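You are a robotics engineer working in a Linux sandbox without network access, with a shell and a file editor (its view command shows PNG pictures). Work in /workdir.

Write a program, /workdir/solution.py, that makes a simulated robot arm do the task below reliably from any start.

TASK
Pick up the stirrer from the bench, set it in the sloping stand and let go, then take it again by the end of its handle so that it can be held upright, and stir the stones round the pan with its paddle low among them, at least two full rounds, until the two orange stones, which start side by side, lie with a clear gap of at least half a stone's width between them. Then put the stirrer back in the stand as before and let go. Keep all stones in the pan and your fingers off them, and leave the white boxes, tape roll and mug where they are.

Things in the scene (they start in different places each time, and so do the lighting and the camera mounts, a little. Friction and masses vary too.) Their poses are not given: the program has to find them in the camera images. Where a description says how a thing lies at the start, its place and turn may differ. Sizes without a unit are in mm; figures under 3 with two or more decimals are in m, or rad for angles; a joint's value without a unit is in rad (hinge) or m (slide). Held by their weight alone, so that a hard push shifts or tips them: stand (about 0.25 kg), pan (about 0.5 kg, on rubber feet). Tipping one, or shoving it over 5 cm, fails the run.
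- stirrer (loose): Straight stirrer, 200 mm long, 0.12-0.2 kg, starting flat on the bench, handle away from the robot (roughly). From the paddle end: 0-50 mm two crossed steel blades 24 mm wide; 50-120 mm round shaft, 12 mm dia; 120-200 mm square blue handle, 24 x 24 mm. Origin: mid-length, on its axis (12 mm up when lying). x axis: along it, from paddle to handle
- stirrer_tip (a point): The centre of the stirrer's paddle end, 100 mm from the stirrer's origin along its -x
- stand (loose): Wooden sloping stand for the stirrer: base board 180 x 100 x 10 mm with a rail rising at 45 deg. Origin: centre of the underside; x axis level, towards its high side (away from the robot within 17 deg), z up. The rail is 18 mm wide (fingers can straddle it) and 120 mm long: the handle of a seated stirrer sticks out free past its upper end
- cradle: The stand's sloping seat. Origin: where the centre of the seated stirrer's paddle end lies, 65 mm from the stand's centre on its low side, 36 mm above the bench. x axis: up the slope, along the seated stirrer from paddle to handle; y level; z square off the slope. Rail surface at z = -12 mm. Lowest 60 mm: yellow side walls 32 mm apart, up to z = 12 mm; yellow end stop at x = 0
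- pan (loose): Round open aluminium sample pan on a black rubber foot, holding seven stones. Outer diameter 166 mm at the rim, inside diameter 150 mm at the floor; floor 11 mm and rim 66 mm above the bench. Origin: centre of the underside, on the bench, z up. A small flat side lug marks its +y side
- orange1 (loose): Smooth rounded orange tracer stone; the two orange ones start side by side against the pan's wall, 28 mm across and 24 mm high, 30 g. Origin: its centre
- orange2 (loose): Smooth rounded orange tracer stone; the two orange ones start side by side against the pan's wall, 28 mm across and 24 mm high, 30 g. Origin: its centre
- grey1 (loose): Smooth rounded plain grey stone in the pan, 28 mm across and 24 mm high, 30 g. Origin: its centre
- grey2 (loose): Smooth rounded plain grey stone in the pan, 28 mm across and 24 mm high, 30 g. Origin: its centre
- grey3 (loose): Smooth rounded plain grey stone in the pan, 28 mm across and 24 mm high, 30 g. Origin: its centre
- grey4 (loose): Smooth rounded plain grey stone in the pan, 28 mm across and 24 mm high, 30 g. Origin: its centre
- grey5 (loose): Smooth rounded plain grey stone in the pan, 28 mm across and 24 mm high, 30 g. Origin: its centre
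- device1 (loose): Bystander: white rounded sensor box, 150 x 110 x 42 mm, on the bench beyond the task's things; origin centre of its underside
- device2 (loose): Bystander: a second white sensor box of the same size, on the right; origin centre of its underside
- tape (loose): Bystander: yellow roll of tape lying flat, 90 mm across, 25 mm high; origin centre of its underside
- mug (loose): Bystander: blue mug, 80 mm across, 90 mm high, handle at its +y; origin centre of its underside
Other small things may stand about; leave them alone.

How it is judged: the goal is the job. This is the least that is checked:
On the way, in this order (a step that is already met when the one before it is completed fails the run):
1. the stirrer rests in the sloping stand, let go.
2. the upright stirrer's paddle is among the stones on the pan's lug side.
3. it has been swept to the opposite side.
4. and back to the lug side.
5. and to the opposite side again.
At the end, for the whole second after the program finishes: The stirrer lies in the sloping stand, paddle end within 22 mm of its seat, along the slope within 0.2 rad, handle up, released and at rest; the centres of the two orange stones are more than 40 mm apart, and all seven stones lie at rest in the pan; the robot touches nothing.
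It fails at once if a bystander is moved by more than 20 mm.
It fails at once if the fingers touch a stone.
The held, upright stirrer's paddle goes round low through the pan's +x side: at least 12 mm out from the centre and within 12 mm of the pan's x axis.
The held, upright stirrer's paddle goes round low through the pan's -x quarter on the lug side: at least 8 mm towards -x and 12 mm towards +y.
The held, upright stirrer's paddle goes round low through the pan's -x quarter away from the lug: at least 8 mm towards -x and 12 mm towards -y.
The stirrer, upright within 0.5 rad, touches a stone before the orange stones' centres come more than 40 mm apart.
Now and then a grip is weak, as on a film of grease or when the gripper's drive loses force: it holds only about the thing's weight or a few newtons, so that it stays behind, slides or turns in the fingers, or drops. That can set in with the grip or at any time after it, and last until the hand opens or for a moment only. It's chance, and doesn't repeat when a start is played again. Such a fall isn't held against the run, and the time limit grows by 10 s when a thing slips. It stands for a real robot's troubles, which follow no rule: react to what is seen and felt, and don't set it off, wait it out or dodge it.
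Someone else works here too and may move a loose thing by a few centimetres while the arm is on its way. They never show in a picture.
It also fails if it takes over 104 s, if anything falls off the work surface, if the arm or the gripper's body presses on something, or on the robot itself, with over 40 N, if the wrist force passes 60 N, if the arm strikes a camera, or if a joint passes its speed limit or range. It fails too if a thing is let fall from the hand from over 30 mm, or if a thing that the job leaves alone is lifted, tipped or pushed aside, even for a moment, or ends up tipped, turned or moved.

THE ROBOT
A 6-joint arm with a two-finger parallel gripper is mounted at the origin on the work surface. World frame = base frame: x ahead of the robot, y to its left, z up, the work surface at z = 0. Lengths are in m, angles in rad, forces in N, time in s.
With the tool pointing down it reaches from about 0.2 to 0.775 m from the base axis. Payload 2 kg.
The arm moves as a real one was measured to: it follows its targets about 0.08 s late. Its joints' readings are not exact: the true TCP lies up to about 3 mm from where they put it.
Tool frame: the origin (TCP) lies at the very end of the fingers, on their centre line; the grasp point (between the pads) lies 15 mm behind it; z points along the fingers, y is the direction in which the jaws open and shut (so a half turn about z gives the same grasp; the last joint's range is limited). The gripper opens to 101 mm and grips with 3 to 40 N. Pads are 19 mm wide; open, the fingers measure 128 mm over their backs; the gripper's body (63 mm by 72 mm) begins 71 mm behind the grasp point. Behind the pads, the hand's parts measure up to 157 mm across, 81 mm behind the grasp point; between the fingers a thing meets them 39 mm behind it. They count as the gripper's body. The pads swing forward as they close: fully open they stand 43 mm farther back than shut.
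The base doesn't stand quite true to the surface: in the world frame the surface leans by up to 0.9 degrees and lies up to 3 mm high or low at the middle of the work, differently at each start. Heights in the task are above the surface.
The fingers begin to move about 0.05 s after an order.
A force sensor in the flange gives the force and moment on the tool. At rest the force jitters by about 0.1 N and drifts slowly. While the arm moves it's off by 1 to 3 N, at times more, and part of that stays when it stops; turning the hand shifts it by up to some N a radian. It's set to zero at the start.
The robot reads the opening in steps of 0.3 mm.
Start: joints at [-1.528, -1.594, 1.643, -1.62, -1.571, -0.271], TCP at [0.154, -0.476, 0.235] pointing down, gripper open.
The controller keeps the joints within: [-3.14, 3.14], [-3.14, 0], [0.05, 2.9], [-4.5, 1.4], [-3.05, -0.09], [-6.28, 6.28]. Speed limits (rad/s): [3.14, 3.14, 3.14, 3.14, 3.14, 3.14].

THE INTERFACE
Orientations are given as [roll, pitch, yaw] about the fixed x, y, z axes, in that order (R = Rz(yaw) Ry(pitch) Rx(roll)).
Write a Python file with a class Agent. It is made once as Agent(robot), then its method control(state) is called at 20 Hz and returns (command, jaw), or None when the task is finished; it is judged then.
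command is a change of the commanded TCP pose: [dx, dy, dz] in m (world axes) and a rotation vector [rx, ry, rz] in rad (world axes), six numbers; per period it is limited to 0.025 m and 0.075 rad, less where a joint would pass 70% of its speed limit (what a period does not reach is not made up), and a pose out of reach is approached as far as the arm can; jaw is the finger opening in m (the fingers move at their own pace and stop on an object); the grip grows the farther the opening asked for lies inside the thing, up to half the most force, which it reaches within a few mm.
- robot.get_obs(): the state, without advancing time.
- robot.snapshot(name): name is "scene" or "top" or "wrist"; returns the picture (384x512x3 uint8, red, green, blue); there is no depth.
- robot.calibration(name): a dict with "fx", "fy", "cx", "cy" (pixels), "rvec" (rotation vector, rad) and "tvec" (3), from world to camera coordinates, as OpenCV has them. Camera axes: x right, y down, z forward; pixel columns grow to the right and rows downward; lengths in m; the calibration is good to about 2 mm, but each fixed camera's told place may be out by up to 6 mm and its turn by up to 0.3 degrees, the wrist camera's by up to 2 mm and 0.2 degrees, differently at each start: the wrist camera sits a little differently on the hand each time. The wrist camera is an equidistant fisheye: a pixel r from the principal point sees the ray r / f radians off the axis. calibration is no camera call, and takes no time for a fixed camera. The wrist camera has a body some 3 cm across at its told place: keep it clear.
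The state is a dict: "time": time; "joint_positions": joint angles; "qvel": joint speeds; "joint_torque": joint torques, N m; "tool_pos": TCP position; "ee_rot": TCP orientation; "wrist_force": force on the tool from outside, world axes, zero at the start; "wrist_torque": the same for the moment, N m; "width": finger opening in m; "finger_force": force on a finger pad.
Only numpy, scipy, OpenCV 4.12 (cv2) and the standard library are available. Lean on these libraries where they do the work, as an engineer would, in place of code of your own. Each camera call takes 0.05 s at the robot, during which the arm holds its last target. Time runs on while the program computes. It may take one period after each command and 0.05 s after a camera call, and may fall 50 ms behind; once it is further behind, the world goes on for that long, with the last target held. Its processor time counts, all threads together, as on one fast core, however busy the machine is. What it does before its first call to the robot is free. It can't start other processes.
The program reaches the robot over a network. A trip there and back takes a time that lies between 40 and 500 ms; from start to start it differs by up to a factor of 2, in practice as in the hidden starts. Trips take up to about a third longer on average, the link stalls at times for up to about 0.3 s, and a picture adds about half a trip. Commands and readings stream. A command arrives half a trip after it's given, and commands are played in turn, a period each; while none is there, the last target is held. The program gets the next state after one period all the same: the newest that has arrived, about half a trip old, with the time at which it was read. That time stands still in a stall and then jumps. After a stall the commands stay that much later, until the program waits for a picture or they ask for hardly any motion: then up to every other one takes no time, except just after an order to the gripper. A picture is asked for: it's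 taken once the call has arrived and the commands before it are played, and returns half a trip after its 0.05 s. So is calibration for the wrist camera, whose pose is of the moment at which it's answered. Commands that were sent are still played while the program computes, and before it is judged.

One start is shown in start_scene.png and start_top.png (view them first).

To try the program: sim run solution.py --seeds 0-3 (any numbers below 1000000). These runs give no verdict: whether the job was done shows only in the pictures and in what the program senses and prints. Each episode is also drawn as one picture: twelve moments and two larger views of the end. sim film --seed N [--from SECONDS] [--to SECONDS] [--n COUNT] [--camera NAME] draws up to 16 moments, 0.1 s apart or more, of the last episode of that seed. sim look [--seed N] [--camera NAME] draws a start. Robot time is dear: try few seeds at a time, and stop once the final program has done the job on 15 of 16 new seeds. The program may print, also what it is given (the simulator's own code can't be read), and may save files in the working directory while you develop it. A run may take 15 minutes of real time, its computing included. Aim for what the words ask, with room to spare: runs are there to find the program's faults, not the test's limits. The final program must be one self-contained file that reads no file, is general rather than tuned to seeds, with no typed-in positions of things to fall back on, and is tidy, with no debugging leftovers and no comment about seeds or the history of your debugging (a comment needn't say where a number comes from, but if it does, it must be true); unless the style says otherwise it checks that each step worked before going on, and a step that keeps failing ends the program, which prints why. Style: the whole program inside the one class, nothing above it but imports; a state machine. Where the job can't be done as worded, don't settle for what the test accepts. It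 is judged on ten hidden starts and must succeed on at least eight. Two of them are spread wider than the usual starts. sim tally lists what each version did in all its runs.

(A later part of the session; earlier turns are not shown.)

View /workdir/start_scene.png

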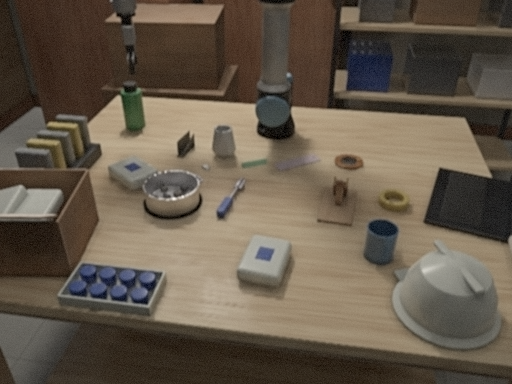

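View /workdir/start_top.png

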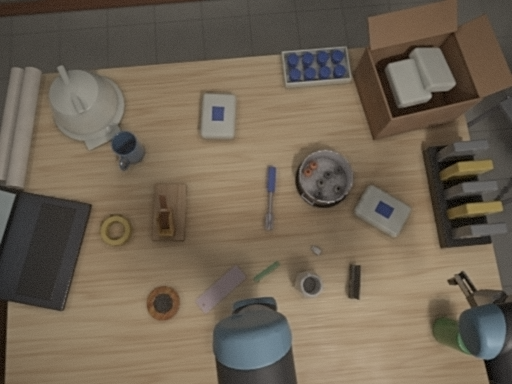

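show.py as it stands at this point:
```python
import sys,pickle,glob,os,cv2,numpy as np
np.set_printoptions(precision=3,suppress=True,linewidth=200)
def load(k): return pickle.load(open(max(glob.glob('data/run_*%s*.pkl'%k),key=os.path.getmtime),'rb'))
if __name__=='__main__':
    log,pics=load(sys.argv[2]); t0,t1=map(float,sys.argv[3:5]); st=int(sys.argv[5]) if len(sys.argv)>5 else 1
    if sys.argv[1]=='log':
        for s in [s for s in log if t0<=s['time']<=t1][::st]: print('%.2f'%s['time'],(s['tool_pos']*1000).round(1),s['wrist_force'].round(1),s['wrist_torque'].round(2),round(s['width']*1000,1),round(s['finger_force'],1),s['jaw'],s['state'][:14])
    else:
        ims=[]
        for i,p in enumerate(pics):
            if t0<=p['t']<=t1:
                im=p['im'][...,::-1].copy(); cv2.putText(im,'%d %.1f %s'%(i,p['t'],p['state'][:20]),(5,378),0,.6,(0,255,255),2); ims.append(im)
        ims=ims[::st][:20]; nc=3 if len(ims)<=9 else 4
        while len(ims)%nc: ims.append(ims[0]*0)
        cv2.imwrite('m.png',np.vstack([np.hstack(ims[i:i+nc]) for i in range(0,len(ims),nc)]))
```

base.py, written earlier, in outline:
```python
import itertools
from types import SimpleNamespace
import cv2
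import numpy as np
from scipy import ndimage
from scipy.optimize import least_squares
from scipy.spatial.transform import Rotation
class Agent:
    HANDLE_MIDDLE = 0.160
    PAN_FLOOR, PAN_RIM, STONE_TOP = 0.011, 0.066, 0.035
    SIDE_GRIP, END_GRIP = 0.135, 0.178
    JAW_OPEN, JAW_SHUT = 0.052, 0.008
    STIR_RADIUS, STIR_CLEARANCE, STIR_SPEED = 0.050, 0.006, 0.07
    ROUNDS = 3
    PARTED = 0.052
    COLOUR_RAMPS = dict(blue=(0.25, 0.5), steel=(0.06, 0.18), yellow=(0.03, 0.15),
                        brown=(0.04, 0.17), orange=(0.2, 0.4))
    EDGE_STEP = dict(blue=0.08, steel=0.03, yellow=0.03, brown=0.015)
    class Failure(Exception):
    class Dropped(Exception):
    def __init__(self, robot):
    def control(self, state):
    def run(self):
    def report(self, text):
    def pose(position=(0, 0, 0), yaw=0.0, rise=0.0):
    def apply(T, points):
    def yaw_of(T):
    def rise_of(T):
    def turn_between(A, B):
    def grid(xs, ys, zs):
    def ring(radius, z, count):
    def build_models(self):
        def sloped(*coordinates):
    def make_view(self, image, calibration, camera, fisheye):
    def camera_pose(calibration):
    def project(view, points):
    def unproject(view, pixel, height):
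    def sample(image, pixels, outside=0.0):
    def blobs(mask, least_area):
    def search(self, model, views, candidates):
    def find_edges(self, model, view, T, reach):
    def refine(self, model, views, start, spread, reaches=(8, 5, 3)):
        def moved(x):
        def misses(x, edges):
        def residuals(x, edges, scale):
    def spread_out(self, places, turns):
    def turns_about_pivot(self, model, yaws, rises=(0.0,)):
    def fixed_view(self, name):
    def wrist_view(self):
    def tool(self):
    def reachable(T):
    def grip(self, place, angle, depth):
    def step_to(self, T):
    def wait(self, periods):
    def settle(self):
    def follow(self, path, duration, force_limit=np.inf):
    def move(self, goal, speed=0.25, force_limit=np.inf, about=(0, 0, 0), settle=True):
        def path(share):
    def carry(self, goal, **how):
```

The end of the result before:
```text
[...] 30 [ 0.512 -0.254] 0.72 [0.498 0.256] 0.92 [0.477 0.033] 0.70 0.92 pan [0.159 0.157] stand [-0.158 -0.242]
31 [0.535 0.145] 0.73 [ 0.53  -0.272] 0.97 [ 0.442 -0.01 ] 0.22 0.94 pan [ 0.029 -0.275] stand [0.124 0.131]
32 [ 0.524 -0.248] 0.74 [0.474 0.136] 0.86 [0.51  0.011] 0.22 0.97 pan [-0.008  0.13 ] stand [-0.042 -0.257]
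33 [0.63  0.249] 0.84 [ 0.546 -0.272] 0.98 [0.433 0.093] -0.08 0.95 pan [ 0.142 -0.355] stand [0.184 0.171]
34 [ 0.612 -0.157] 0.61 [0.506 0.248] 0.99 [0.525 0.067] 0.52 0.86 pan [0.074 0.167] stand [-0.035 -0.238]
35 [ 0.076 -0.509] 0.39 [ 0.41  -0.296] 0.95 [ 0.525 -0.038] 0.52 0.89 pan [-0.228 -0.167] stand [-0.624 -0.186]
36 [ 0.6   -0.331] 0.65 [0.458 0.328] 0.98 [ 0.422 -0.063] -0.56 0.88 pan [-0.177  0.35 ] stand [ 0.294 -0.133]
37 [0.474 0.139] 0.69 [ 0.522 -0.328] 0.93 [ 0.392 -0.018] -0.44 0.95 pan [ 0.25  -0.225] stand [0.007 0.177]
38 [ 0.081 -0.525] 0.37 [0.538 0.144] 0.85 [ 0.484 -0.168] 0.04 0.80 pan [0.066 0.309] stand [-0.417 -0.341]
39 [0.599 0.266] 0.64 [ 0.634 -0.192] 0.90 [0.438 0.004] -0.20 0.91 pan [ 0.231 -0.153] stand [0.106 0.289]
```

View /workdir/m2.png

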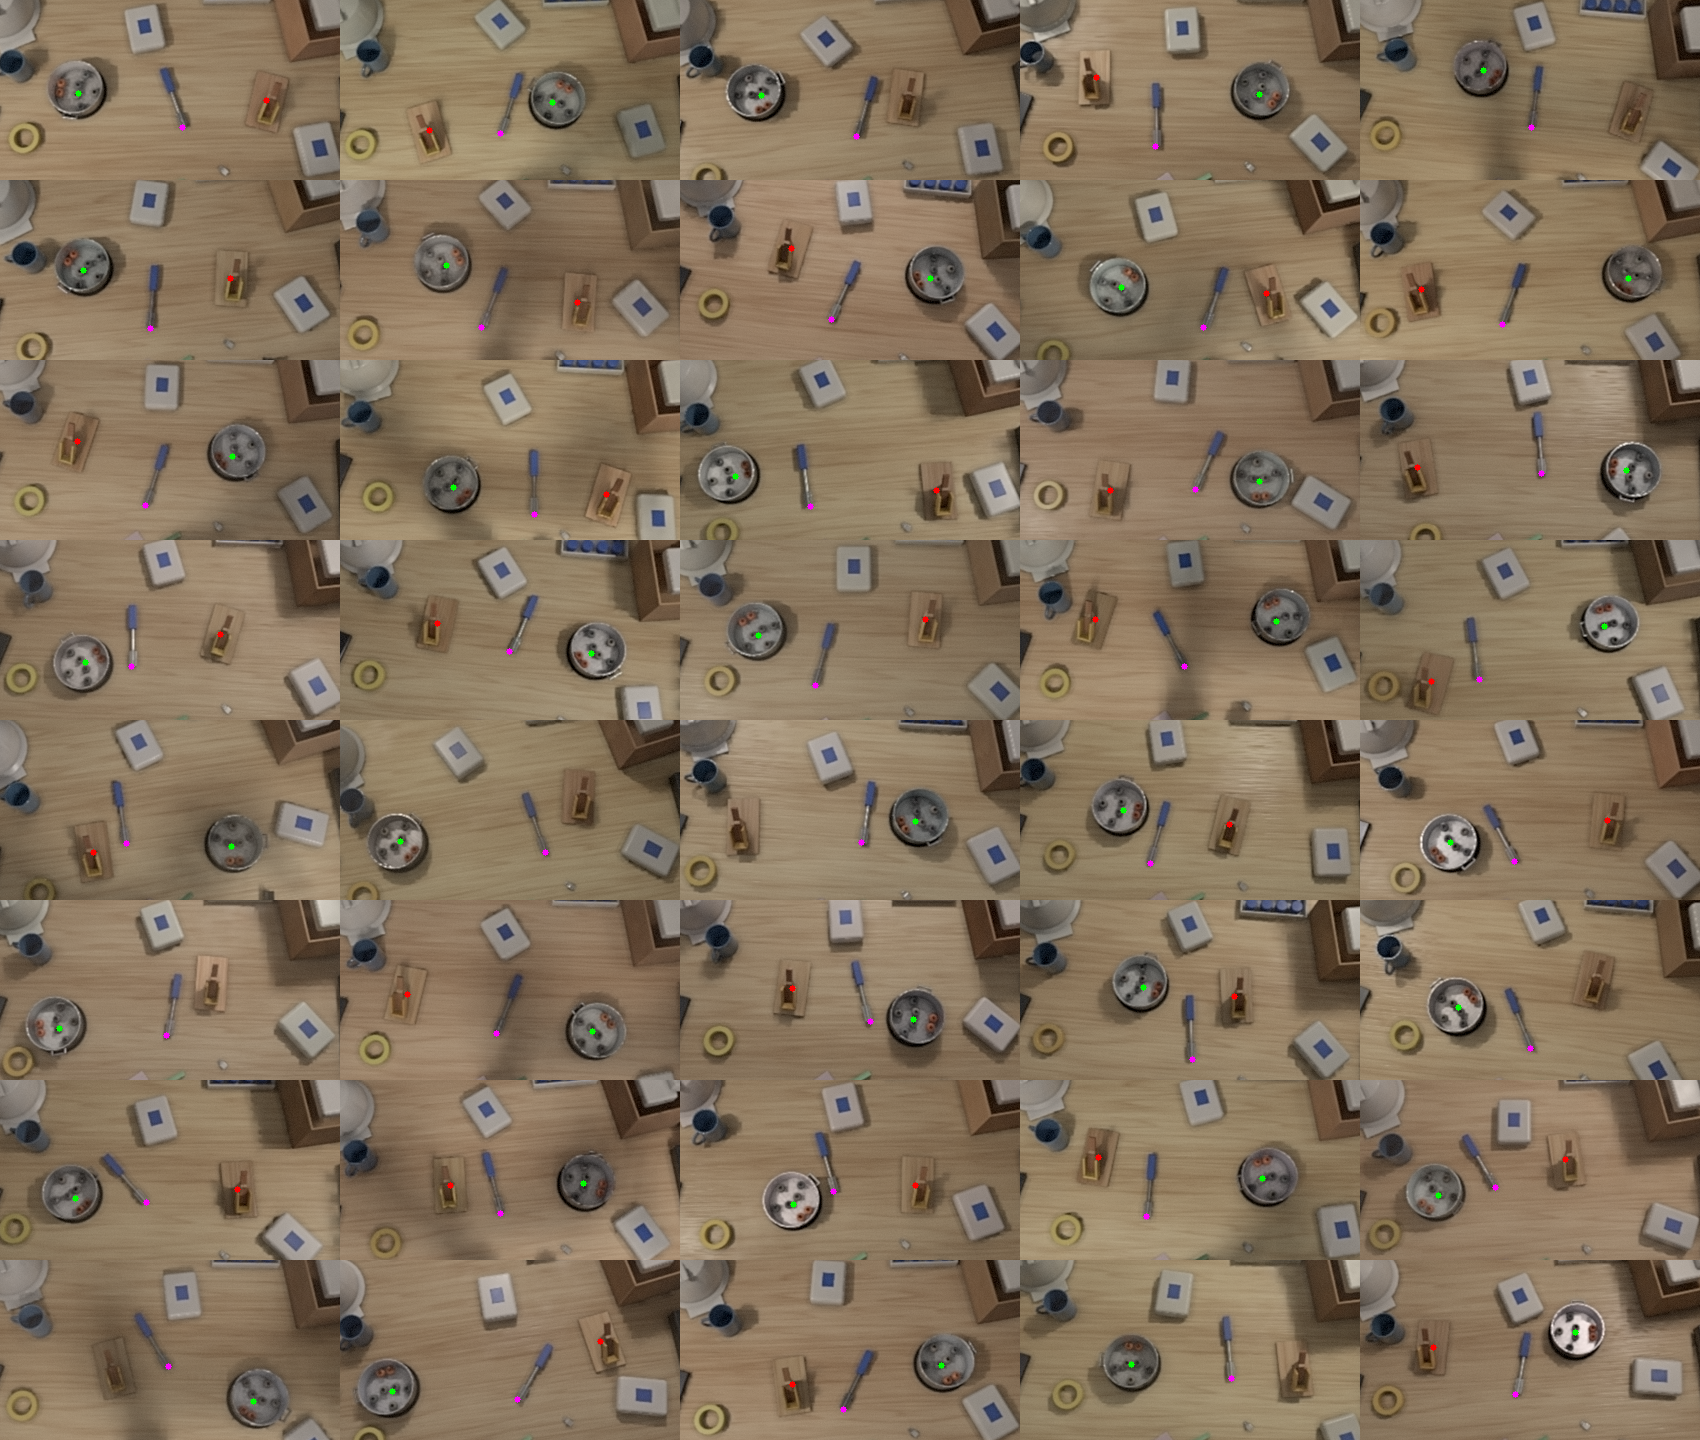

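```bash
cd /workdir; cat > u.py <<'E'
from show import *
log,pics=load('8437512798')
L=[s for s in log if 29.4<s['time']<46.4]; t0=L[0]['wrist_torque']; f0=L[0]['wrist_force']
for s in L[::3]:
    d=s['wrist_torque']-t0; print('%.2f'%s['time'],(s['tool_pos'][:2]*1000).round(),(np.array([-d[1],d[0]])/.37).round(1),(s['wrist_force']-f0).round(1),round(s['finger_force'],1),round(s['width']*1e3,1))
E
python3 u.py; cat > t2.py <<'E'
import pickle,glob,cv2,numpy as np
from base import Agent
log,pics=pickle.load(open(sorted(glob.glob('data/probe*'))[-1],'rb')); c=pics[0][2]
A=Agent(None); out=[]
for s,(x,y) in {0:(268,100),2:(227,97),3:(75,80),4:(270,112),21:(242,80),22:(62,108),25:(212,85),29:(232,82),35:(113,105),38:(280,112)}.items():
    im=cv2.imread('tops/%d.png'%s); v=A.make_view(im[...,::-1],c,A.camera_pose(c),False)
    cm=lambda a,lo,hi:cv2.applyColorMap(np.clip((a-lo)/(hi-lo)*255,0,255).astype(np.uint8),cv2.COLORMAP_TURBO)
    out.append(np.vstack([cv2.resize(a[y+50:y+130,x+60:x+120],None,fx=3,fy=3) for a in (im,cm(v.contrast['yellow'],-.2,.2),cm(v.contrast['brown'],-.1,.3),cm(-v.contrast['steel'],-.1,.5))]))
cv2.imwrite('m.png',np.hstack(out))
E
python3 t2.py
```

View /workdir/m.png

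```text
29.42 [625. 255.] [-0.  0.] [0. 0. 0.] 17.7 23.9
29.57 [625. 255.] [ 0.1 -0.1] [-0.5 -0.  -0.3] 17.8 23.9
29.72 [625. 257.] [ 0.1 -0.1] [ 0.  -0.2 -0.8] 17.8 23.9
29.87 [623. 264.] [ 0.1 -0.1] [-0.2 -0.3 -0.4] 17.8 23.9
30.02 [619. 273.] [ 0.2 -0. ] [ 0.4 -0.2 -0.9] 17.8 23.9
30.15 [611. 282.] [0.3 0. ] [-0.1 -0.2 -0. ] 17.9 23.9
30.15 [611. 282.] [0.3 0. ] [-0.1 -0.2 -0. ] 17.9 23.9
30.47 [595. 291.] [ 0.9 -0.2] [ 2.4 -0.6 -0.7] 18.4 23.9
30.62 [582. 294.] [ 0.3 -0.3] [-0.  -0.4 -0.4] 18.4 23.9
30.77 [567. 292.] [ 0.4 -0. ] [ 0.3  1.  -0.4] 18.4 23.9
30.93 [557. 288.] [ 2.1 -1.4] [ 1.6 -1.1  0. ] 17.9 23.6
31.07 [551. 284.] [ 2.6 -1.3] [ 1.6 -0.9 -0.4] 17.9 23.6
31.44 [549. 283.] [ 2.8 -1.1] [ 2.9 -0.6 -0.3] 17.9 23.6
31.59 [549. 283.] [ 2.4 -0.6] [ 2.2 -0.1  0.2] 17.9 23.6
31.75 [547. 280.] [ 2.3 -0.7] [1.8 0.5 0.2] 17.8 23.6
31.89 [543. 275.] [ 2.3 -0.7] [ 1.9  0.1 -0.1] 17.9 23.6
32.05 [536. 264.] [0.1 0.3] [-0.2  1.3 -0. ] 17.9 23.6
32.20 [533. 250.] [0.5 0.6] [ 0.1  1.3 -0.7] 17.9 23.6
32.34 [534. 234.] [-0.3  0.1] [-0.4  0.2 -0.9] 18.0 23.6
32.50 [540. 219.] [0.3 0.2] [-0.   1.5  0.1] 17.9 23.6
32.64 [549. 208.] [-0.  -0.2] [-0.3 -0.4  0.2] 17.9 23.6
32.79 [558. 202.] [ 0.1 -0. ] [-0.8 -0.2  0.4] 18.0 23.6
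32.94 [564. 199.] [-1.3  2.1] [-1.7  1.7 -0.2] 18.2 23.6
33.09 [566. 198.] [-2.   3.5] [-1.9  3.3  0.2] 18.2 23.6
33.47 [567. 198.] [-2.   3.6] [-2.4  3.1  0.4] 18.2 23.6
33.62 [568. 199.] [-2.3  3.9] [-2.1  3.8 -0.8] 18.4 23.6
33.77 [574. 197.] [-2.1  3.7] [-1.6  3.1 -0.6] 18.3 23.6
33.92 [584. 197.] [-1.8  3.8] [-2.   2.9  0.4] 18.3 23.6
34.07 [597. 199.] [-0.4  1.6] [-0.9  1.4 -0.7] 18.3 23.6
34.23 [612. 206.] [-1.1 -0.3] [-1.2 -0.9 -0.3] 18.4 23.6
34.37 [623. 217.] [0.5 0.1] [ 0.4 -0.5  0.3] 18.4 23.6
34.52 [630. 230.] [-1.1 -1.1] [-0.4 -0.4  0.3] 18.4 23.6
34.67 [633. 242.] [-0.1  0. ] [-0.   0.4  0.6] 18.4 23.6
34.82 [632. 251.] [ 0.  -0.1] [-0.1  0.2  0.1] 18.3 23.6
34.97 [632. 256.] [-0. -0.] [ 0.2 -0.2 -0.8] 18.3 23.6
35.34 [632. 256.] [-0.2  0.6] [-0.3  1.7 -0.4] 18.3 23.6
35.49 [634. 248.] [ 0.1 -0.3] [ 0.1 -0.6 -0.4] 18.4 23.6
35.64 [633. 254.] [ 0.1 -0.1] [ 0.9 -0.2 -0.5] 18.4 23.6
35.80 [628. 264.] [ 0.2 -0.1] [ 0.4 -0.2 -0.6] 18.4 23.6
35.94 [619. 273.] [ 0.3 -0. ] [0.5 0.3 0. ] 18.4 23.6
36.09 [606. 282.] [0.2 0.1] [ 0.5  0.5 -0.2] 18.4 23.6
36.24 [590. 286.] [0.  0.1] [-0.6 -0.  -0.8] 18.4 23.6
36.39 [575. 285.] [ 2.4 -3.4] [ 1.8 -2.3 -0.9] 18.4 23.6
36.54 [564. 281.] [0. 0.] [ 0.8  0.  -0.2] 18.6 23.6
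36.69 [556. 277.] [ 0.  -0.1] [ 0.2  0.7 -0.9] 18.6 23.6
36.84 [553. 274.] [ 1.  -0.3] [ 1.1 -0.2  0.1] 18.6 23.6
37.23 [553. 274.] [ 1.  -0.1] [1.2 0.4 0. ] 18.6 23.6
37.38 [553. 272.] [1.  0.1] [1.7 0.4 0.2] 18.6 23.6
37.52 [549. 268.] [1.4 0.1] [ 1.1  0.1 -0.5] 18.6 23.6
37.67 [543. 259.] [0.7 0.2] [0.2 0.2 0.1] 18.6 23.6
37.83 [538. 246.] [ 1.1 -0.4] [ 0.6  0.6 -0.4] 18.6 23.6
37.98 [537. 231.] [0.2 0.3] [ 0.5  0.4 -0.3] 18.6 23.6
38.12 [542. 215.] [0.1 0.1] [-0.5 -0.5  0.3] 18.6 23.6
38.27 [550. 203.] [1.1 1. ] [ 0.6  2.  -0.9] 18.6 23.6
38.42 [559. 194.] [0.4 0.4] [0.1 0.2 0.3] 18.7 23.6
38.58 [567. 191.] [0.5 3.6] [ 0.1  3.3 -0.2] 18.6 23.6
38.73 [571. 189.] [1.  3.4] [ 0.8  3.3 -0.3] 18.6 23.6
39.09 [571. 189.] [0.8 3.2] [ 0.3  3.  -0.5] 18.6 23.6
39.24 [573. 189.] [0.5 2.3] [-0.8  2.3 -0.3] 18.6 23.6
39.39 [578. 188.] [-0.3  0.1] [-0.9  0.5  0.1] 18.8 23.6
39.54 [588. 187.] [-0.5  0.4] [-1.   0.1 -0.5] 18.7 23.6
39.69 [601. 190.] [-3.4  2.4] [-2.6  1.8  0.3] 21.9 23.6
39.84 [615. 196.] [-3.   1.4] [-3.4  1.2  0.2] 21.7 23.6
39.99 [627. 208.] [-3.   1.4] [-2.   1.6 -0.9] 21.0 23.6
40.15 [634. 222.] [ 0.2 -0.1] [-0.2 -0.3 -0.6] 19.1 23.6
40.29 [637. 233.] [-0.2  0.1] [-0.6  0.7 -0.5] 19.2 23.6
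40.44 [637. 242.] [0.1 0.1] [-0.4  0.3 -0.2] 19.1 23.6
40.59 [636. 246.] [0.1 0.1] [ 0.2  0.4 -0.5] 19.1 23.6
40.98 [636. 247.] [0.3 0. ] [ 0.4  0.2 -0.6] 19.1 23.6
41.12 [634. 248.] [ 0.1 -0.2] [-0.2 -0.1 -0.2] 19.1 23.6
41.27 [633. 254.] [ 0.2 -0.1] [ 0.6 -0.3 -0.4] 19.1 23.6
41.43 [628. 264.] [ 0.3 -0. ] [ 1.  -0.  -1.3] 19.1 23.6
41.58 [619. 274.] [0.1 0.1] [ 0.4 -0.3 -0.2] 19.1 23.6
41.73 [606. 282.] [0.1 0.1] [ 0.3 -0.3 -0.8] 19.1 23.6
41.88 [590. 286.] [0.1 0.2] [0.2 0.4 0.1] 19.1 23.6
42.02 [575. 285.] [-0.1  0.2] [ 0.   0.6 -1. ] 19.1 23.6
42.17 [563. 281.] [-0.1 -0. ] [ 0.7 -0.2 -0.5] 19.1 23.6
42.33 [556. 277.] [0.  0.1] [ 0.2 -0.3 -0. ] 19.1 23.6
42.48 [553. 274.] [-0.  -0.1] [ 0.4 -0.1 -0.4] 19.1 23.6
42.84 [553. 274.] [-0.   0.1] [0.1 0.6 0.1] 19.1 23.6
42.99 [553. 272.] [0.2 0.2] [ 0.4  1.  -0.5] 19.1 23.6
43.14 [549. 268.] [0.3 0.6] [ 0.5  1.5 -0.5] 19.1 23.6
43.29 [543. 260.] [0.7 1. ] [ 0.5  0.5 -0.1] 19.1 23.6
43.44 [538. 247.] [1.2 1.5] [ 0.8  1.3 -1. ] 18.6 23.6
43.59 [537. 232.] [-0.2  0.5] [-0.3  0.9 -1.1] 18.7 23.6
43.74 [541. 216.] [-0.5  0.9] [-1.2  1.3  0. ] 18.7 23.6
43.88 [549. 204.] [-0.2  0.3] [ 0.1 -0.2 -0.3] 18.7 23.6
44.04 [558. 195.] [ 0.5 -0.3] [ 0.4 -0.9 -0.1] 18.7 23.6
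44.19 [562. 193.] [-0.4  0.4] [ 0.   1.2 -0.4] 18.7 23.6
44.34 [569. 190.] [-0.3  0.2] [-1.6  0.5 -1. ] 18.7 23.6
44.73 [571. 189.] [-0.4  0.3] [-1.1  0.7 -0.8] 18.7 23.6
44.88 [571. 189.] [-0.4  0.1] [-0.8  0.3 -0.6] 18.7 23.6
45.02 [574. 189.] [-0.6  0.1] [-0.9  0.4 -0.4] 18.7 23.6
45.17 [582. 187.] [-0.2  0.1] [-0.6 -0.2  0. ] 18.7 23.6
45.33 [593. 187.] [-1.   0.9] [-1.1  1.  -0.6] 18.8 23.6
45.48 [607. 192.] [-2.2  1.6] [-3.1  0.8 -0.5] 19.3 23.6
45.62 [620. 200.] [-2.4  0.5] [-2.1 -0.3 -0.5] 19.1 23.6
45.78 [630. 213.] [-1.2  0.5] [-1.7  0.  -0.2] 18.9 23.6
45.92 [636. 225.] [-0.6 -0. ] [-1.3 -0.1 -0.8] 18.8 23.6
46.08 [637. 237.] [-0.4  0. ] [-0.5 -0.5 -0.3] 18.8 23.6
46.23 [636. 244.] [0.1 0.1] [-0.2 -0.2 -0. ] 18.7 23.6
46.38 [636. 247.] [0.  0.1] [-0.1 -0.1 -0.4] 18.7 23.6
```

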